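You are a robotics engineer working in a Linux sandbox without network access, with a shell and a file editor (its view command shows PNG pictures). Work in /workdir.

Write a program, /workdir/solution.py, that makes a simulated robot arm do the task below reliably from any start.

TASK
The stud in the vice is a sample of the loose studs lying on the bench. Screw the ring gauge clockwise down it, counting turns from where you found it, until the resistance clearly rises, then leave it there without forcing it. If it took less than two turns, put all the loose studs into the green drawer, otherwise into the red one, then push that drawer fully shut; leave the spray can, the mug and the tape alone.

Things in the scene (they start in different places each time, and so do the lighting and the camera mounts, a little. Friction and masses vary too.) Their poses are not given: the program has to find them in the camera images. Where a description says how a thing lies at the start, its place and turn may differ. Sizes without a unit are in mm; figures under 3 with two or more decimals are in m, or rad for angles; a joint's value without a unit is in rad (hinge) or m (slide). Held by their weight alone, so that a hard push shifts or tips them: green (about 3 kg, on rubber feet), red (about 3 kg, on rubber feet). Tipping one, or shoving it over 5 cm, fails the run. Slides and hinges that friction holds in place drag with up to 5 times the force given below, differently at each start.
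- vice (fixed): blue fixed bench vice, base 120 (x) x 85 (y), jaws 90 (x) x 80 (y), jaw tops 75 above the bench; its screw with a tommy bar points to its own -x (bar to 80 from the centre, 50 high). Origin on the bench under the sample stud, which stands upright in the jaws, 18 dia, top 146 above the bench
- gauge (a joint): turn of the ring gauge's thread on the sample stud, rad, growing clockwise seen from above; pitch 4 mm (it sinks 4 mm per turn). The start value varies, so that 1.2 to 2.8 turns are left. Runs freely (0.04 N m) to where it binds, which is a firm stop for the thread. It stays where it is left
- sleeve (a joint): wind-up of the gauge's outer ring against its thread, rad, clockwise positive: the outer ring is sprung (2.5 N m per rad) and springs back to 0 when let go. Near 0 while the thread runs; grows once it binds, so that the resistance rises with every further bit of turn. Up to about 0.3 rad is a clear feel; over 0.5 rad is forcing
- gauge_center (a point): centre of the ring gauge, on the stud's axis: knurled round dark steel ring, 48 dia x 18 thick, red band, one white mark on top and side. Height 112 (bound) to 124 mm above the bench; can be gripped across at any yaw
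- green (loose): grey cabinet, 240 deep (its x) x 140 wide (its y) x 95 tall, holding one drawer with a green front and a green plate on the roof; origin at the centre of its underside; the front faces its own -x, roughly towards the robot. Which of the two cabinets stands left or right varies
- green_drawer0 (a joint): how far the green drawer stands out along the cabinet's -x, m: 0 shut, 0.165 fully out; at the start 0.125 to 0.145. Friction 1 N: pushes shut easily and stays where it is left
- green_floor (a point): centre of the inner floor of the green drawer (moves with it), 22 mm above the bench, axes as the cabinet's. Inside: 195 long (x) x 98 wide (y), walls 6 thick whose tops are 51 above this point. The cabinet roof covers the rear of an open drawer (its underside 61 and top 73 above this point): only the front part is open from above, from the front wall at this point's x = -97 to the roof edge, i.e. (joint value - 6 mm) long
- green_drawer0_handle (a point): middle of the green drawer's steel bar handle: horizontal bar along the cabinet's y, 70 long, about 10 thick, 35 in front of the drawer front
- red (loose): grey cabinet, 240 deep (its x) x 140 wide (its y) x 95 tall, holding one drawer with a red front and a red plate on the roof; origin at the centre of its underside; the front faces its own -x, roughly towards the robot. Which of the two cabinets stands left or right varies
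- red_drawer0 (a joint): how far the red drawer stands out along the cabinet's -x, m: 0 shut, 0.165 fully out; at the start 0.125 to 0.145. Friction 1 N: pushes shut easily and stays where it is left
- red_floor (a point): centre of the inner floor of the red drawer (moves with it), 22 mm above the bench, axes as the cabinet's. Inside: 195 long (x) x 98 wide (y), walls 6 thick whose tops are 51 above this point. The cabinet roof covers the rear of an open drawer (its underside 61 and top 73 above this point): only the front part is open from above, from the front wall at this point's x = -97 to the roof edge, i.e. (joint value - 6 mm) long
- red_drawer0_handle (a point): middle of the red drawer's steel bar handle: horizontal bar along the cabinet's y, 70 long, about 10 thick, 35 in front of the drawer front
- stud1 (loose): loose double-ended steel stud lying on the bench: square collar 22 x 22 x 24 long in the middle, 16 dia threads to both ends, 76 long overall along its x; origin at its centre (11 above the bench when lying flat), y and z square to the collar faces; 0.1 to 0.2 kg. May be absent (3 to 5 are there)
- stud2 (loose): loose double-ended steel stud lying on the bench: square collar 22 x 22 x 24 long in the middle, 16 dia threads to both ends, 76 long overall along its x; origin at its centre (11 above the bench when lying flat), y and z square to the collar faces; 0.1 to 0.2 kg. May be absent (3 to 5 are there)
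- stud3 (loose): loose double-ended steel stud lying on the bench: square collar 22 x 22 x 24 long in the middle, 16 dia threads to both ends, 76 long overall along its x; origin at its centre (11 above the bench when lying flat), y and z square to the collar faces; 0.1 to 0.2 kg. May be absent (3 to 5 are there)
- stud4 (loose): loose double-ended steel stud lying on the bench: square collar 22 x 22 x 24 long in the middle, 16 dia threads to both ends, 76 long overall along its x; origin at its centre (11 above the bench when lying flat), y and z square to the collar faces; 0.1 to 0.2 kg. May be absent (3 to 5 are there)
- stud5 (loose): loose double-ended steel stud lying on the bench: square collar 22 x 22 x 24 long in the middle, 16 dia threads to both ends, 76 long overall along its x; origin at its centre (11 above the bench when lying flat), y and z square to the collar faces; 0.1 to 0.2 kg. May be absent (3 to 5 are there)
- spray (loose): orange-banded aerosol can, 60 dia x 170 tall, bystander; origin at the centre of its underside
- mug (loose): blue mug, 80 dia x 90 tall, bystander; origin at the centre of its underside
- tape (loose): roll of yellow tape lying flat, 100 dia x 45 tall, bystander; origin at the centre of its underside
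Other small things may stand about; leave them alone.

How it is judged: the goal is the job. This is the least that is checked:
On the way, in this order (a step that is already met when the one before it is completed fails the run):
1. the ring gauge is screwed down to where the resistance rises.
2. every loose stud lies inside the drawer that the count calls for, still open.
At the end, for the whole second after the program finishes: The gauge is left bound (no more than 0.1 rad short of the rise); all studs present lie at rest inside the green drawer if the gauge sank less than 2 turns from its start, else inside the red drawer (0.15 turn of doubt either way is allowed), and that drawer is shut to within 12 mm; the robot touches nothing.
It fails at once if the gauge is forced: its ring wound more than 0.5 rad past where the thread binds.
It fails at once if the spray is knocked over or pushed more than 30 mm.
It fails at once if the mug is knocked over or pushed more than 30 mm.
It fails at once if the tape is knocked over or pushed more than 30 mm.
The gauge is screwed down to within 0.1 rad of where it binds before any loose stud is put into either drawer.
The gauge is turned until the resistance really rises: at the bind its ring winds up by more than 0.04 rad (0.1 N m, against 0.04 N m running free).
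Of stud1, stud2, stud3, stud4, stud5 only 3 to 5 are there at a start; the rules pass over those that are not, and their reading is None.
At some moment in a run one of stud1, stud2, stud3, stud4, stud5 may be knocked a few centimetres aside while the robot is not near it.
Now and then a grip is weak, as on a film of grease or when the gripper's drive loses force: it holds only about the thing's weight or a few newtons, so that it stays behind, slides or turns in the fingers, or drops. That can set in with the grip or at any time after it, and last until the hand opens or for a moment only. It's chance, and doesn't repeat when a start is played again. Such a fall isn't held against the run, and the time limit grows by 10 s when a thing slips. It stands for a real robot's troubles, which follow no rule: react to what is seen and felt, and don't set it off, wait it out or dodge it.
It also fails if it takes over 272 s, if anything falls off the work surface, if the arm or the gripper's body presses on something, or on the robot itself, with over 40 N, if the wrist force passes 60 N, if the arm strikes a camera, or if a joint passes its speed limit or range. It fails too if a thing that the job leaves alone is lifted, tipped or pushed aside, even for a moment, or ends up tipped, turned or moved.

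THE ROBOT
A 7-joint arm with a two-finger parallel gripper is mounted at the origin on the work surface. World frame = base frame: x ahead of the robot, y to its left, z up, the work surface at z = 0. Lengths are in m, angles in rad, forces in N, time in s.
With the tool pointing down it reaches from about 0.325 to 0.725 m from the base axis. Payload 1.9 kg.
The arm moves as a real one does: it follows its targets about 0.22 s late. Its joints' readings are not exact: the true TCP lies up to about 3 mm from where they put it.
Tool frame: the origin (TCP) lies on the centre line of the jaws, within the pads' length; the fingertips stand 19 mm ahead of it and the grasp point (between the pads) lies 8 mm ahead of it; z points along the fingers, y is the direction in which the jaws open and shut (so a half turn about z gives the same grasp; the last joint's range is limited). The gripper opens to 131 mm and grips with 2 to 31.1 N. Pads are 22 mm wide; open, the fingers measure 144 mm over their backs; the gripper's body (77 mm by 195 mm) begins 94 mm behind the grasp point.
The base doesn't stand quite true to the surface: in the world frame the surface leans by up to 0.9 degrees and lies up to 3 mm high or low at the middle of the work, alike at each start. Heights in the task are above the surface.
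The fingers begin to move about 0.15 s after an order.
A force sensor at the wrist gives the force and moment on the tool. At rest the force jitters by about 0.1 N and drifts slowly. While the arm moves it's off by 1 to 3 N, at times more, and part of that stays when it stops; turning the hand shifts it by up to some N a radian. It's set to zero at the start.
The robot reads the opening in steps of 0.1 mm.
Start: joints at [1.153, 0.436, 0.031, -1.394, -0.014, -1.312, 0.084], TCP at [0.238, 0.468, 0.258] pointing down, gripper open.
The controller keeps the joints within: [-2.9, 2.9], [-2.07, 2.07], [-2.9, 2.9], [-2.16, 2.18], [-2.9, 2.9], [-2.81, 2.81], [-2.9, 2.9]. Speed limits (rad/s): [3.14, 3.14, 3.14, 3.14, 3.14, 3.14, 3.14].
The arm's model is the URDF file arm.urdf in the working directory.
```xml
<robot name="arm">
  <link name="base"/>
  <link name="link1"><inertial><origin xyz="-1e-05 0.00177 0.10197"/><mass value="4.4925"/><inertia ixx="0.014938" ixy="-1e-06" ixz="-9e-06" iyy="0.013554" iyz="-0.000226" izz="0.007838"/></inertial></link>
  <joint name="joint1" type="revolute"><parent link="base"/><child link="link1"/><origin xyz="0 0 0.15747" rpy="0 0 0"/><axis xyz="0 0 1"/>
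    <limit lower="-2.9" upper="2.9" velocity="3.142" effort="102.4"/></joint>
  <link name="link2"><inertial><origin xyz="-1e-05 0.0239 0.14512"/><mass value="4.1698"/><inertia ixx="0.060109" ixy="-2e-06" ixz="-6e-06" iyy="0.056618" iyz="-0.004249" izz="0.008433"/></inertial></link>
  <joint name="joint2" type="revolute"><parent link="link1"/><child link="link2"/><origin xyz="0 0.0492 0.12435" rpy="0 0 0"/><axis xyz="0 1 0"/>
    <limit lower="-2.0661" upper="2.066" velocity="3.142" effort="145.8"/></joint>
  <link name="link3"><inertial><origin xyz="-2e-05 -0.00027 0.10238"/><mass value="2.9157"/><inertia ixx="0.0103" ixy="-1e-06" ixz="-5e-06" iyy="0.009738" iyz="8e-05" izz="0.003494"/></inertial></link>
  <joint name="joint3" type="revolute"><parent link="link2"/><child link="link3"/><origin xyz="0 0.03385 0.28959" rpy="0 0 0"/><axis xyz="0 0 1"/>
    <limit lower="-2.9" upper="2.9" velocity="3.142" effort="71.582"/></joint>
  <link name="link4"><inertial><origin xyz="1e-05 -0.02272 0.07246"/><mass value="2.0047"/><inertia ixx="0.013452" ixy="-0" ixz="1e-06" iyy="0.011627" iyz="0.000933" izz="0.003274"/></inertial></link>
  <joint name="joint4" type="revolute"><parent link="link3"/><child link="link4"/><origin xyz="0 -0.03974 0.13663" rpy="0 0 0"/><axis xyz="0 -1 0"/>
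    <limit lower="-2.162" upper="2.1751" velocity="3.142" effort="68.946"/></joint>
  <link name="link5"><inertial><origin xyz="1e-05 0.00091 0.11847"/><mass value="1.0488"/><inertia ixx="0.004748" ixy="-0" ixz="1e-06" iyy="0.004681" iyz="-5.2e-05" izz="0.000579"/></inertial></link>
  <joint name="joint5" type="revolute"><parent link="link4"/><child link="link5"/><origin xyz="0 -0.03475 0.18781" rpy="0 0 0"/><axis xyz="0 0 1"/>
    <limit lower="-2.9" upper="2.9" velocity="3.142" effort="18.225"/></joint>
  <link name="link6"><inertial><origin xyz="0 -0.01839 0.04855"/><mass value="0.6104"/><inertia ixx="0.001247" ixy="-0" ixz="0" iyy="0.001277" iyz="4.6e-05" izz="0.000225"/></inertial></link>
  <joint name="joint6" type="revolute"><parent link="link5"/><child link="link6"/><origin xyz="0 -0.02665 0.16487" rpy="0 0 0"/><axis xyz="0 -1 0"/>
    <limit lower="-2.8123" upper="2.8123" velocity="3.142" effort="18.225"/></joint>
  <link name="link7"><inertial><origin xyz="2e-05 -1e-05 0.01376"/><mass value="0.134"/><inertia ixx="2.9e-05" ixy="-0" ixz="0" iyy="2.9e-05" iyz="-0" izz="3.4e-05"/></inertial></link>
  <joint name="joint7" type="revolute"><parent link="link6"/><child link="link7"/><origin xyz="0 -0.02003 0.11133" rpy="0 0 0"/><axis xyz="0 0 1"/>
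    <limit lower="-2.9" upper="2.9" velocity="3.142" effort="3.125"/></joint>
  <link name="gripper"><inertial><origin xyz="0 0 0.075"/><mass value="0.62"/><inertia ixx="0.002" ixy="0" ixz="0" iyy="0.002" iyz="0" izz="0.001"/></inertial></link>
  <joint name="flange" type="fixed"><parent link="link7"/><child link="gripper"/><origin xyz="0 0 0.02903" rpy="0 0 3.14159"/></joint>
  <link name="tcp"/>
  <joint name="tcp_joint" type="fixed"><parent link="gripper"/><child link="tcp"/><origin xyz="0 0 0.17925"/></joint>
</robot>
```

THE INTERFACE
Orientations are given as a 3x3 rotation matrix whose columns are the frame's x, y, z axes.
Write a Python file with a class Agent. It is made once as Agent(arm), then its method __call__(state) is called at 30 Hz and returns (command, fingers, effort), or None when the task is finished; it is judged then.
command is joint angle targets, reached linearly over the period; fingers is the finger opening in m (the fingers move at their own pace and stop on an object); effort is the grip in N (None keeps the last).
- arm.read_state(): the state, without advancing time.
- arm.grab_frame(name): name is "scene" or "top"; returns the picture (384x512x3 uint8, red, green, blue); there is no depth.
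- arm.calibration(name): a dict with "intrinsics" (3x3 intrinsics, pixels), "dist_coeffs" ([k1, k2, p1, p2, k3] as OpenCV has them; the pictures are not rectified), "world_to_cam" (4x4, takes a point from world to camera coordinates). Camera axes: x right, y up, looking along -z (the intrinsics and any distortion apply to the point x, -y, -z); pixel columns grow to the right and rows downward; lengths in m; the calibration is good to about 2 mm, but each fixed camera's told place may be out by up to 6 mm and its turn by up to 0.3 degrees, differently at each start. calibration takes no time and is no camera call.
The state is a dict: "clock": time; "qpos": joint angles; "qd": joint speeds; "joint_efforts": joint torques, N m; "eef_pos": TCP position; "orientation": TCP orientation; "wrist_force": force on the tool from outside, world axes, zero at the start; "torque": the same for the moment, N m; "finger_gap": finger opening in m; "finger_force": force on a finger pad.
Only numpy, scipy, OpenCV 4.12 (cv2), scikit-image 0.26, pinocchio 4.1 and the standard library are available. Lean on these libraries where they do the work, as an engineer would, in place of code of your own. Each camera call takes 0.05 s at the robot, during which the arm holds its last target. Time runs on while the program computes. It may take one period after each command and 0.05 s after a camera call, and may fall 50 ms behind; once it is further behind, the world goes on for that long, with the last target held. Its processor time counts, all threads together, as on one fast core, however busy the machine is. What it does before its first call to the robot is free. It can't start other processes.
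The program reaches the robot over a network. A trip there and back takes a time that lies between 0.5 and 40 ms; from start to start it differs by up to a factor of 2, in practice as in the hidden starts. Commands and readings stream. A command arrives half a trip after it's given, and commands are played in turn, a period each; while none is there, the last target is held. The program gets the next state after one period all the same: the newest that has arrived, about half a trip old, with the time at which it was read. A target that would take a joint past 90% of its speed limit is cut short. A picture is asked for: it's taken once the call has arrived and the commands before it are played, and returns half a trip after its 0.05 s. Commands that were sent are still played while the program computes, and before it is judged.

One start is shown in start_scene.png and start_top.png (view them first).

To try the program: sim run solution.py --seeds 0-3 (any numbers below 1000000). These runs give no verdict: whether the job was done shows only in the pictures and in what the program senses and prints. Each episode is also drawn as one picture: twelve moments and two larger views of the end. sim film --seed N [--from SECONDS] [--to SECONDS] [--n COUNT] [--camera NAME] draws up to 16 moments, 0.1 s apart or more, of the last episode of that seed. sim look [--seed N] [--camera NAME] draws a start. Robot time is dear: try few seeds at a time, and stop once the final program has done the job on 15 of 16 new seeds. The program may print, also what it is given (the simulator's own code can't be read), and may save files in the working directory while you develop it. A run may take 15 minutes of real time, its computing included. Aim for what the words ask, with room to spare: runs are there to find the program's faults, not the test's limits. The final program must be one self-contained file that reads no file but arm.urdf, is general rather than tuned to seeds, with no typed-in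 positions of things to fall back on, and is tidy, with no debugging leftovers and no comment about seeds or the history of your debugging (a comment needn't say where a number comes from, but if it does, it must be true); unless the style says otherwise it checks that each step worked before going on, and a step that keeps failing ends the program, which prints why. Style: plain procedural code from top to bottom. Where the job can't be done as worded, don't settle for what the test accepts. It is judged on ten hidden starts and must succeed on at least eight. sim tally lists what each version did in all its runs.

View /workdir/start_scene.png

View /workdir/start_top.png

```bash
cd /workdir; ls -la; sim --help; sim run --help; sim look --help; sim film --help; nproc; python3 -V; cat arm.urdf | head -5
```

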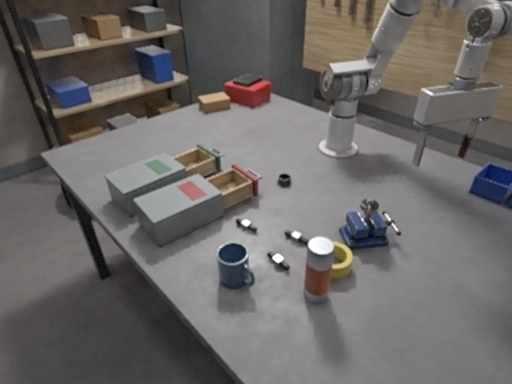

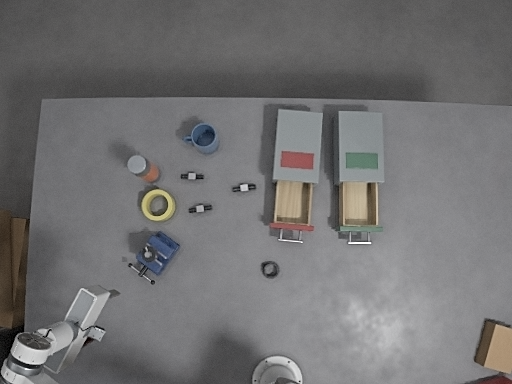

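```text
total 512
drwxr-xr-x  3 agent agent   4096 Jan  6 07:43 .
drwxr-xr-x 23 root  root    4096 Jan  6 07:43 ..
-rw-r--r--  1 agent agent   3476 Jan  1  1970 arm.urdf
drwxr-xr-x  2 agent agent   4096 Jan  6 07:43 pics
-rw-r--r--  1 agent agent 258141 Jan  1  1970 start_scene.png
-rw-r--r--  1 agent agent 243398 Jan  1  1970 start_top.png
usage: sim [-h] {run,look,film,tally} ...

positional arguments:
  {run,look,film,tally}

options:
  -h, --help            show this help message and exit
usage: sim run [-h] [--seeds SEEDS] [--film] program

positional arguments:
  program

options:
  -h, --help     show this help message and exit
  --seeds SEEDS
  --film
usage: sim look [-h] [--seed SEED] [--camera CAMERA]

options:
  -h, --help       show this help message and exit
  --seed SEED
  --camera CAMERA
usage: sim film [-h] [--seed SEED] [--from START] [--to STOP] [--n N]
                [--camera CAMERA]

options:
  -h, --help       show this help message and exit
  --seed SEED
  --from START
  --to STOP
  --n N
  --camera CAMERA
4
Python 3.13.15
<robot name="arm">
  <link name="base"/>
  <link name="link1"><inertial><origin xyz="-1e-05 0.00177 0.10197"/><mass value="4.4925"/><inertia ixx="0.014938" ixy="-1e-06" ixz="-9e-06" iyy="0.013554" iyz="-0.000226" izz="0.007838"/></inertial></link>
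  <joint name="joint1" type="revolute"><parent link="base"/><child link="link1"/><origin xyz="0 0 0.15747" rpy="0 0 0"/><axis xyz="0 0 1"/>
    <limit lower="-2.9" upper="2.9" velocity="3.142" effort="102.4"/></joint>
```

```bash
cd /workdir; ls pics; time sim look --seed 1; sim look --seed 1 --camera top; ls pics; sim tally
```

```text
picture: /workdir/pics/look_1.png
picture: /workdir/pics/look_2.png
look_1.png
look_2.png
no runs yet

real	0m1.892s
user	0m0.022s
sys	0m0.008s
```

View /workdir/pics/look_1.png

View /workdir/pics/look_2.png

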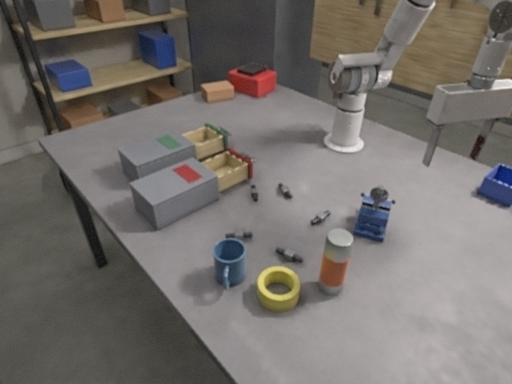

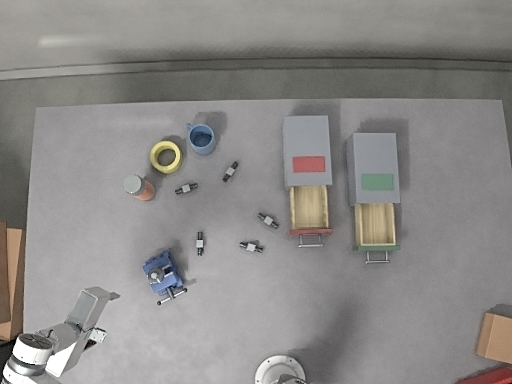

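```bash
cd /workdir; mkdir -p data dev; cat > dev/cap.py <<'E'
import numpy as np, pickle, os, time
class Agent:
    def __init__(s, arm): s.arm=arm
    def __call__(s, st):
        a=s.arm
        d={'st':st,'cal':{n:a.calibration(n) for n in('scene','top')},'img':{n:[a.grab_frame(n) for _ in range(4)] for n in('scene','top')}}
        k=len(os.listdir('/workdir/data'))
        name='/workdir/data/c_%d_%d.pkl'%(time.time()*1000,os.getpid())
        pickle.dump(d,open(name,'wb')); print(name, a.read_state()['clock'])
        if k==0: print(st, d['cal'])
        return None
E
time sim run dev/cap.py --seeds 0-1; ls data pics
```

```text
seed 0: ran (1.83 s)
  peaks (forces smoothed over 0.04 s; joint_speed as a share of its limit): {'wrist_N': 0.05, 'joint_speed': 0.0}
  printed:
    /workdir/data/c_1799221529133_1044.pkl 0.525
seed 1: ran (1.8 s)
  peaks (forces smoothed over 0.04 s; joint_speed as a share of its limit): {'wrist_N': 0.05, 'joint_speed': 0.0}
  printed:
    /workdir/data/c_1799221528460_1042.pkl 0.5
    {'clock': 0.0, 'qpos': array([ 1.15277907,  0.43572489,  0.0328447 , -1.39379088, -0.01178036,
           -1.31242254,  0.08369567]), 'qd': array([-0.00207197, -0.00020504,  0.00021981,  0.00105753, -0.00088897,
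            0.00100304,  0.00066326]), 'joint_efforts': array([-1.00651402e-01, -2.61909961e+01, -1.75554715e+00,  9.72492628e+00,
           -6.56473018e-01,  1.90780613e-02,  7.93915378e-03]), 'eef_pos': array([0.23649859, 0.46870249, 0.25730738]), 'orientation': array([[ 4.51925896e-01,  8.92052430e-01, -2.33362841e-03],
           [ 8.92055425e-01, -4.51925262e-01,  8.22512137e-04],
           [-3.20901678e-04, -2.45344042e-03, -9.99996939e-01]]), 'wrist_force': array([0., 0., 0.]), 'torque': array([ 0.00443556, -0.01014835,  0.00300249]), 'finger_force': 0.0, 'finger_gap': 0.13118} {'scene': {'intrinsics': array([[360.41901851,   0.        , 252.31356344],
           [  0.        , 360.41901851, 190.16591009],
           [  0.        ,   0.        ,   1.        ]]), 'dist_coeffs': array([0.0098359, 0.       , 0.       , 0.       , 0.       ]), 'world_to_cam': array([[-0.75361155,  0.65713956,  0.01540215,  0.36999699],
           [-0.38878685, -0.46451186,  0.79565917,  0.19863081],
           [ 0.5300136 ,  0.59362979,  0.60554873, -1.46874979],
           [ 0.        ,  0.        ,  0.        ,  1.        ]])}, 'top': {'intrinsics': array([[381.95139751,   0.        , 253.0583509 ],
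           [  0.        , 381.95139751, 192.6801508 ],
           [  0.        ,   0.        ,   1.        ]]), 'dist_coeffs': array([-0.10898201,  0.        ,  0.        ,  0.        ,  0.        ]), 'world_to_cam': array([[-0.01998398, -0.99967609, -0.01575924,  0.09326132],
           [ 0.98861298, -0.02210931,  0.14884744, -0.58607566],
           [-0.14914765, -0.01260522,  0.98873459, -1.17310187],
           [ 0.        ,  0.        ,  0.        ,  1.        ]])}}
2 run
data:
c_1799221528460_1042.pkl
c_1799221529133_1044.pkl

pics:
look_1.png
look_2.png

real	0m3.304s
user	0m0.027s
sys	0m0.000s
```

```bash
cd /workdir; rm data/*; cat > dev/capall.sh <<'E'
for s in "$@"; do sim run dev/cap.py --seeds $s >/dev/null; mv data/c_*.pkl data/s$s.pkl; done
E
bash dev/capall.sh 0 1 2 3 4 5 6 7 8 9 10 11; ls data; cat > dev/mont.py <<'E'
import pickle,cv2,numpy as np,sys
D=[pickle.load(open(f'data/s{s}.pkl','rb')) for s in range(12)]
for n in('top','scene'):
    ims=[d['img'][n][0][:,:,::-1] for d in D]
    cv2.imwrite(f'pics/m_{n}.png',np.vstack([np.hstack(ims[i*3:i*3+3]) for i in range(4)]))
for d in D:
    for n in('top','scene'):
        c=d['cal'][n];W=c['world_to_cam'];print(n,np.round(-W[:3,:3].T@W[:3,3],3),c['intrinsics'][0,0].round(1),c['dist_coeffs'][0].round(3),np.std(np.array(d['img'][n],float),0,ddof=1).mean().round(2),end=' | ')
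    print()
E
python3 dev/mont.py
```

View /workdir/pics/m_top.png

View /workdir/pics/m_scene.png

```text
s0.pkl
s1.pkl
s10.pkl
s11.pkl
s2.pkl
s3.pkl
s4.pkl
s5.pkl
s6.pkl
s7.pkl
s8.pkl
s9.pkl
top [0.424 0.055 1.227] 382.0 -0.109 1.51 | scene [1.132 0.742 0.764] 360.4 0.01 1.44 | 
top [0.406 0.065 1.249] 382.0 -0.109 1.46 | scene [1.135 0.721 0.726] 360.4 0.01 1.42 | 
top [0.418 0.082 1.254] 382.0 -0.109 1.75 | scene [1.151 0.748 0.75 ] 360.4 0.01 1.41 | 
top [0.431 0.066 1.255] 382.0 -0.109 1.63 | scene [1.15  0.733 0.751] 360.4 0.01 1.42 | 
top [0.407 0.052 1.252] 382.0 -0.109 1.62 | scene [1.148 0.758 0.751] 360.4 0.01 1.49 | 
top [0.416 0.077 1.24 ] 382.0 -0.109 1.7 | scene [1.138 0.73  0.75 ] 360.4 0.01 1.48 | 
top [0.443 0.051 1.242] 382.0 -0.109 1.64 | scene [1.133 0.736 0.757] 360.4 0.01 1.49 | 
top [0.403 0.056 1.233] 382.0 -0.109 1.57 | scene [1.126 0.725 0.725] 360.4 0.01 1.41 | 
top [0.438 0.074 1.245] 382.0 -0.109 1.74 | scene [1.165 0.742 0.725] 360.4 0.01 1.48 | 
top [0.417 0.065 1.253] 382.0 -0.109 1.59 | scene [1.139 0.749 0.737] 360.4 0.01 1.34 | 
top [0.443 0.056 1.259] 382.0 -0.109 1.73 | scene [1.135 0.747 0.748] 360.4 0.01 1.44 | 
top [0.413 0.057 1.259] 382.0 -0.109 1.57 | scene [1.126 0.759 0.75 ] 360.4 0.01 1.49 |
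```

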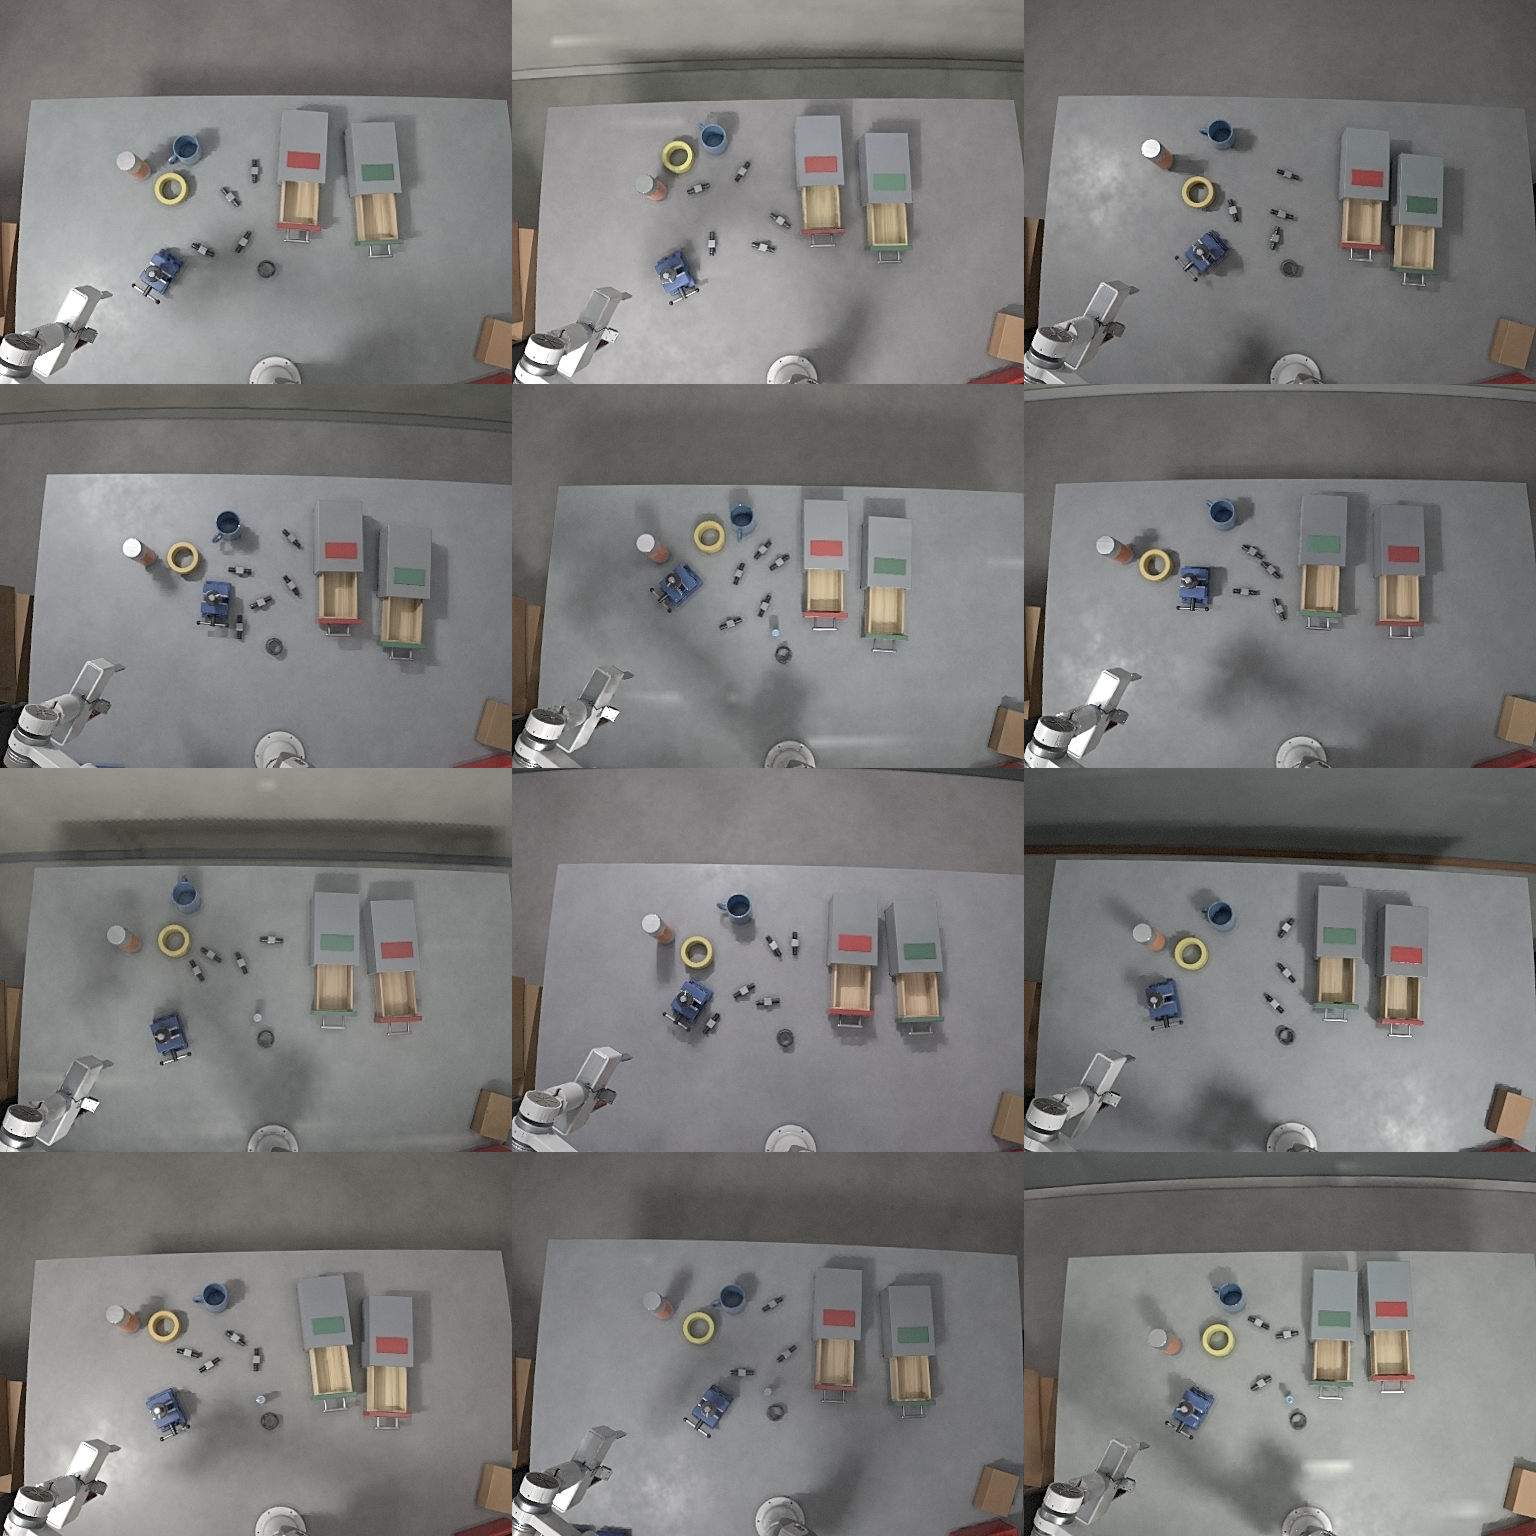

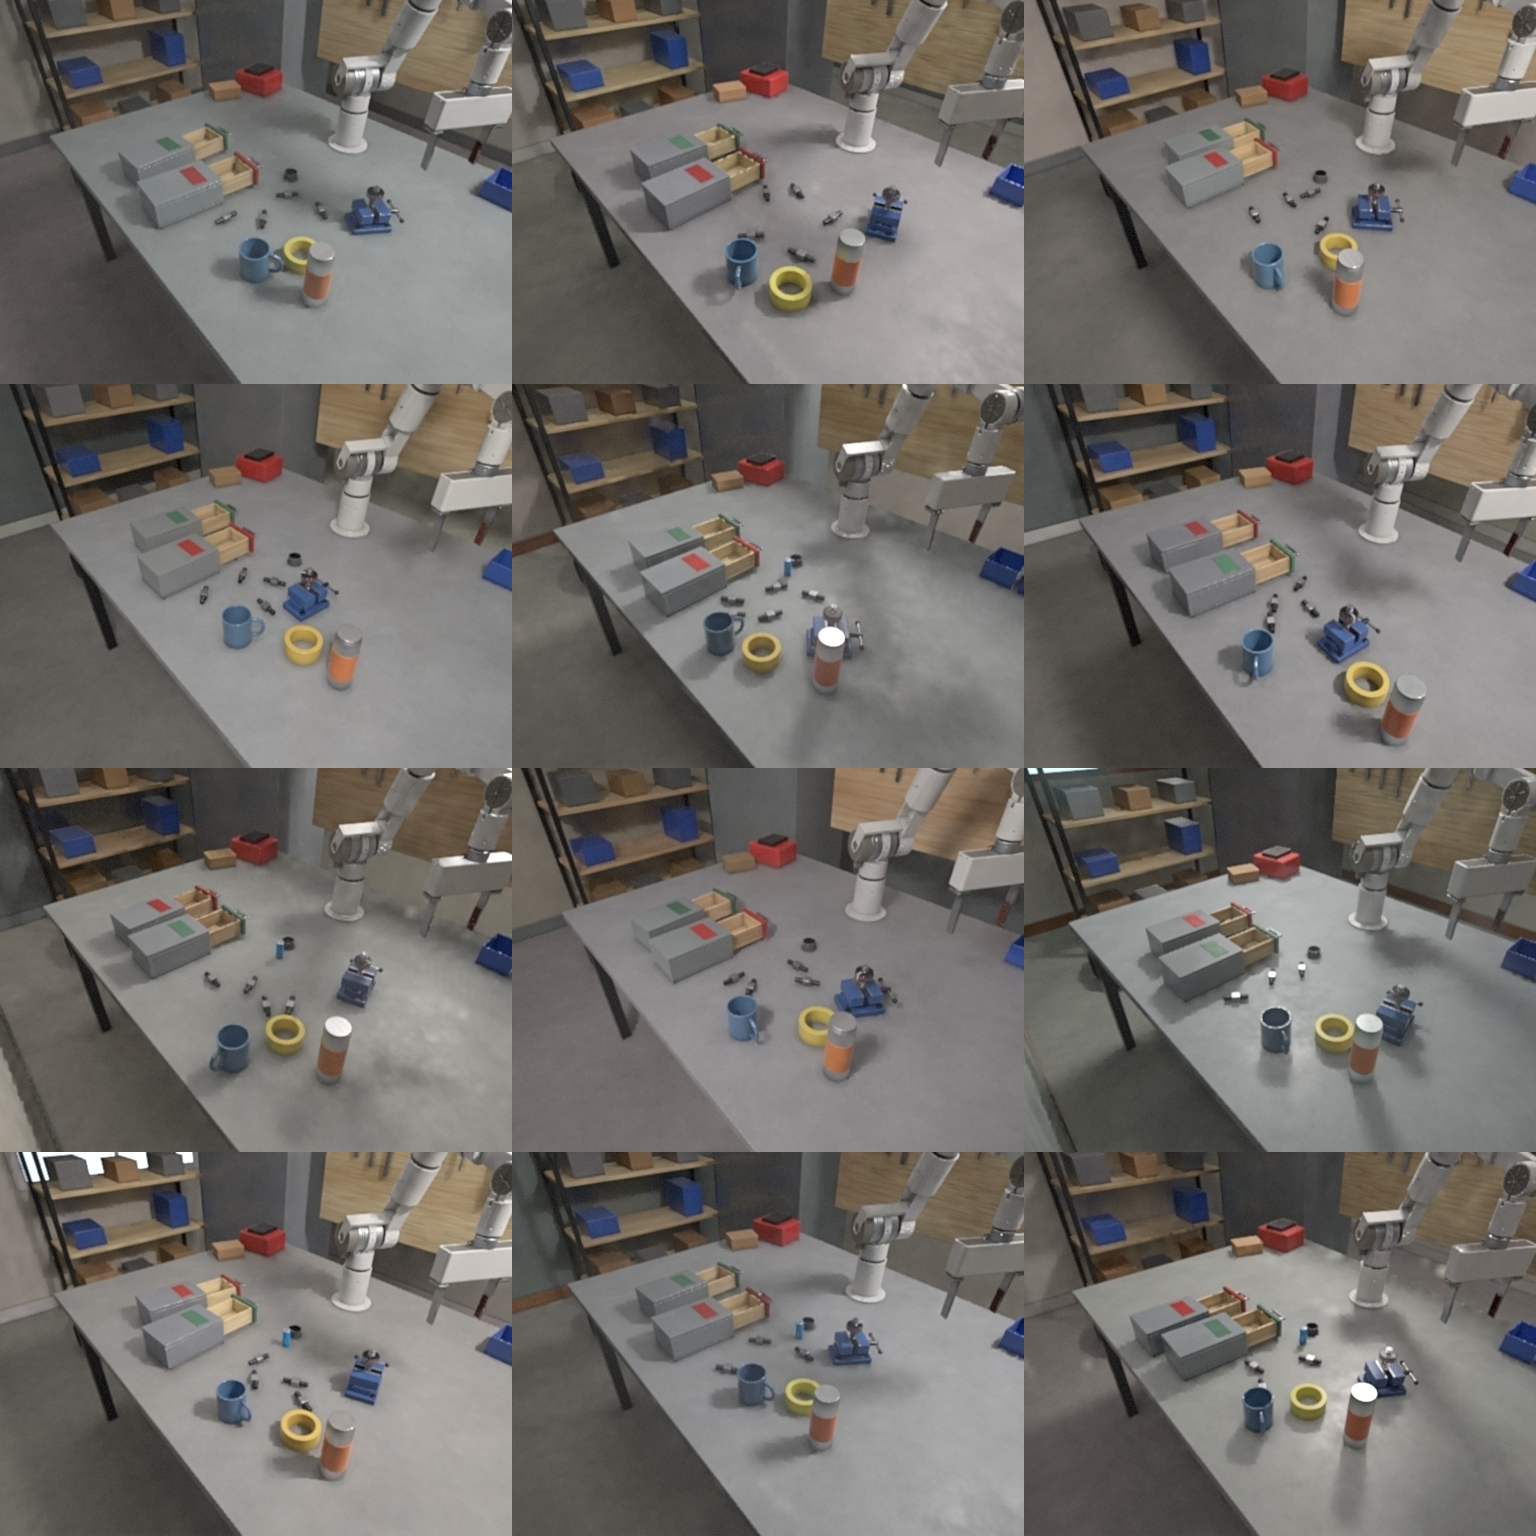

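```bash
cd /workdir; cat > dev/v.py <<'E'
import pickle,cv2,numpy as np
def load(s): return pickle.load(open(f'/workdir/data/s{s}.pkl','rb'))
def proj(c,P):
    W=c['world_to_cam'];K=c['intrinsics'];k=c['dist_coeffs'][0]
    p=P@W[:3,:3].T+W[:3,3]; x=p[...,0]/-p[...,2]; y=p[...,1]/p[...,2]
    f=1+k*(x*x+y*y)
    return np.stack([K[0,0]*x*f+K[0,2],K[1,1]*y*f+K[1,2]],-1)
def ortho(c,im,x0,x1,y0,y1,z,res):
    X,Y=np.meshgrid(np.arange(x1,x0,-res),np.arange(y1,y0,-res),indexing='ij')
    uv=proj(c,np.stack([X,Y,0*X+z],-1)).astype('f4')
    return cv2.remap(im,uv[...,0],uv[...,1],cv2.INTER_CUBIC)
def avg(d,n): return np.mean(d['img'][n],0).astype('f4')
def save(n,im): cv2.imwrite('/workdir/pics/'+n+'.png',np.clip(im,0,255).astype('u1')[:,:,::-1])
E
cat > dev/z.py <<'E'
from v import *
D=[load(s) for s in range(12)]
ims=[ortho(d['cal']['top'],avg(d,'top'),.25,.95,-.45,.55,.011,.001) for d in (D[3],D[4],D[7],D[11])]
save('a',np.vstack([np.hstack(ims[:2]),np.hstack(ims[2:])]))
rows=[]
for d in D:
    im=avg(d,'top');h=cv2.cvtColor(im/255,cv2.COLOR_RGB2HSV)
    m=((h[...,0]>212)&(h[...,0]<240)&(h[...,1]>.4)).astype('u1');m[330:]=0;m[:170]=0
    n,l,st,ce=cv2.connectedComponentsWithStats(cv2.dilate(m,np.ones((5,5))));i=1+st[1:,4].argmax();u,v=ce[i].astype(int)
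    a=cv2.resize(im[v-30:v+30,u-30:u+30],None,fx=5,fy=5,interpolation=cv2.INTER_CUBIC)
    c=d['cal']['top'];X,Y=np.meshgrid(np.arange(.2,.8,.003),np.arange(0,.6,.003));P=np.stack([X,Y,0*X+.06],-1).reshape(-1,3);p=P[np.linalg.norm(proj(c,P)-ce[i],axis=1).argmin()];print(p)
    u,v=proj(d['cal']['scene'],p+[0,0,.02]).astype(int)
    b=cv2.resize(avg(d,'scene')[v-30:v+30,u-30:u+30],None,fx=5,fy=5,interpolation=cv2.INTER_CUBIC)
    rows.append(np.hstack([a,b])*1.3)
save('b',np.vstack([np.hstack(rows[i*3:i*3+3]) for i in range(4)]))
E
cd dev; python3 z.py
```

View /workdir/pics/a.png

View /workdir/pics/b.png

```text
[0.365 0.324 0.06 ]
[0.359 0.339 0.06 ]
[0.419 0.258 0.06 ]
[0.464 0.204 0.06 ]
[0.557 0.348 0.06 ]
[0.557 0.315 0.06 ]
[0.317 0.294 0.06 ]
[0.452 0.309 0.06 ]
[0.452 0.399 0.06 ]
[0.425 0.333 0.06 ]
[0.398 0.198 0.06 ]
[0.386 0.348 0.06 ]
```

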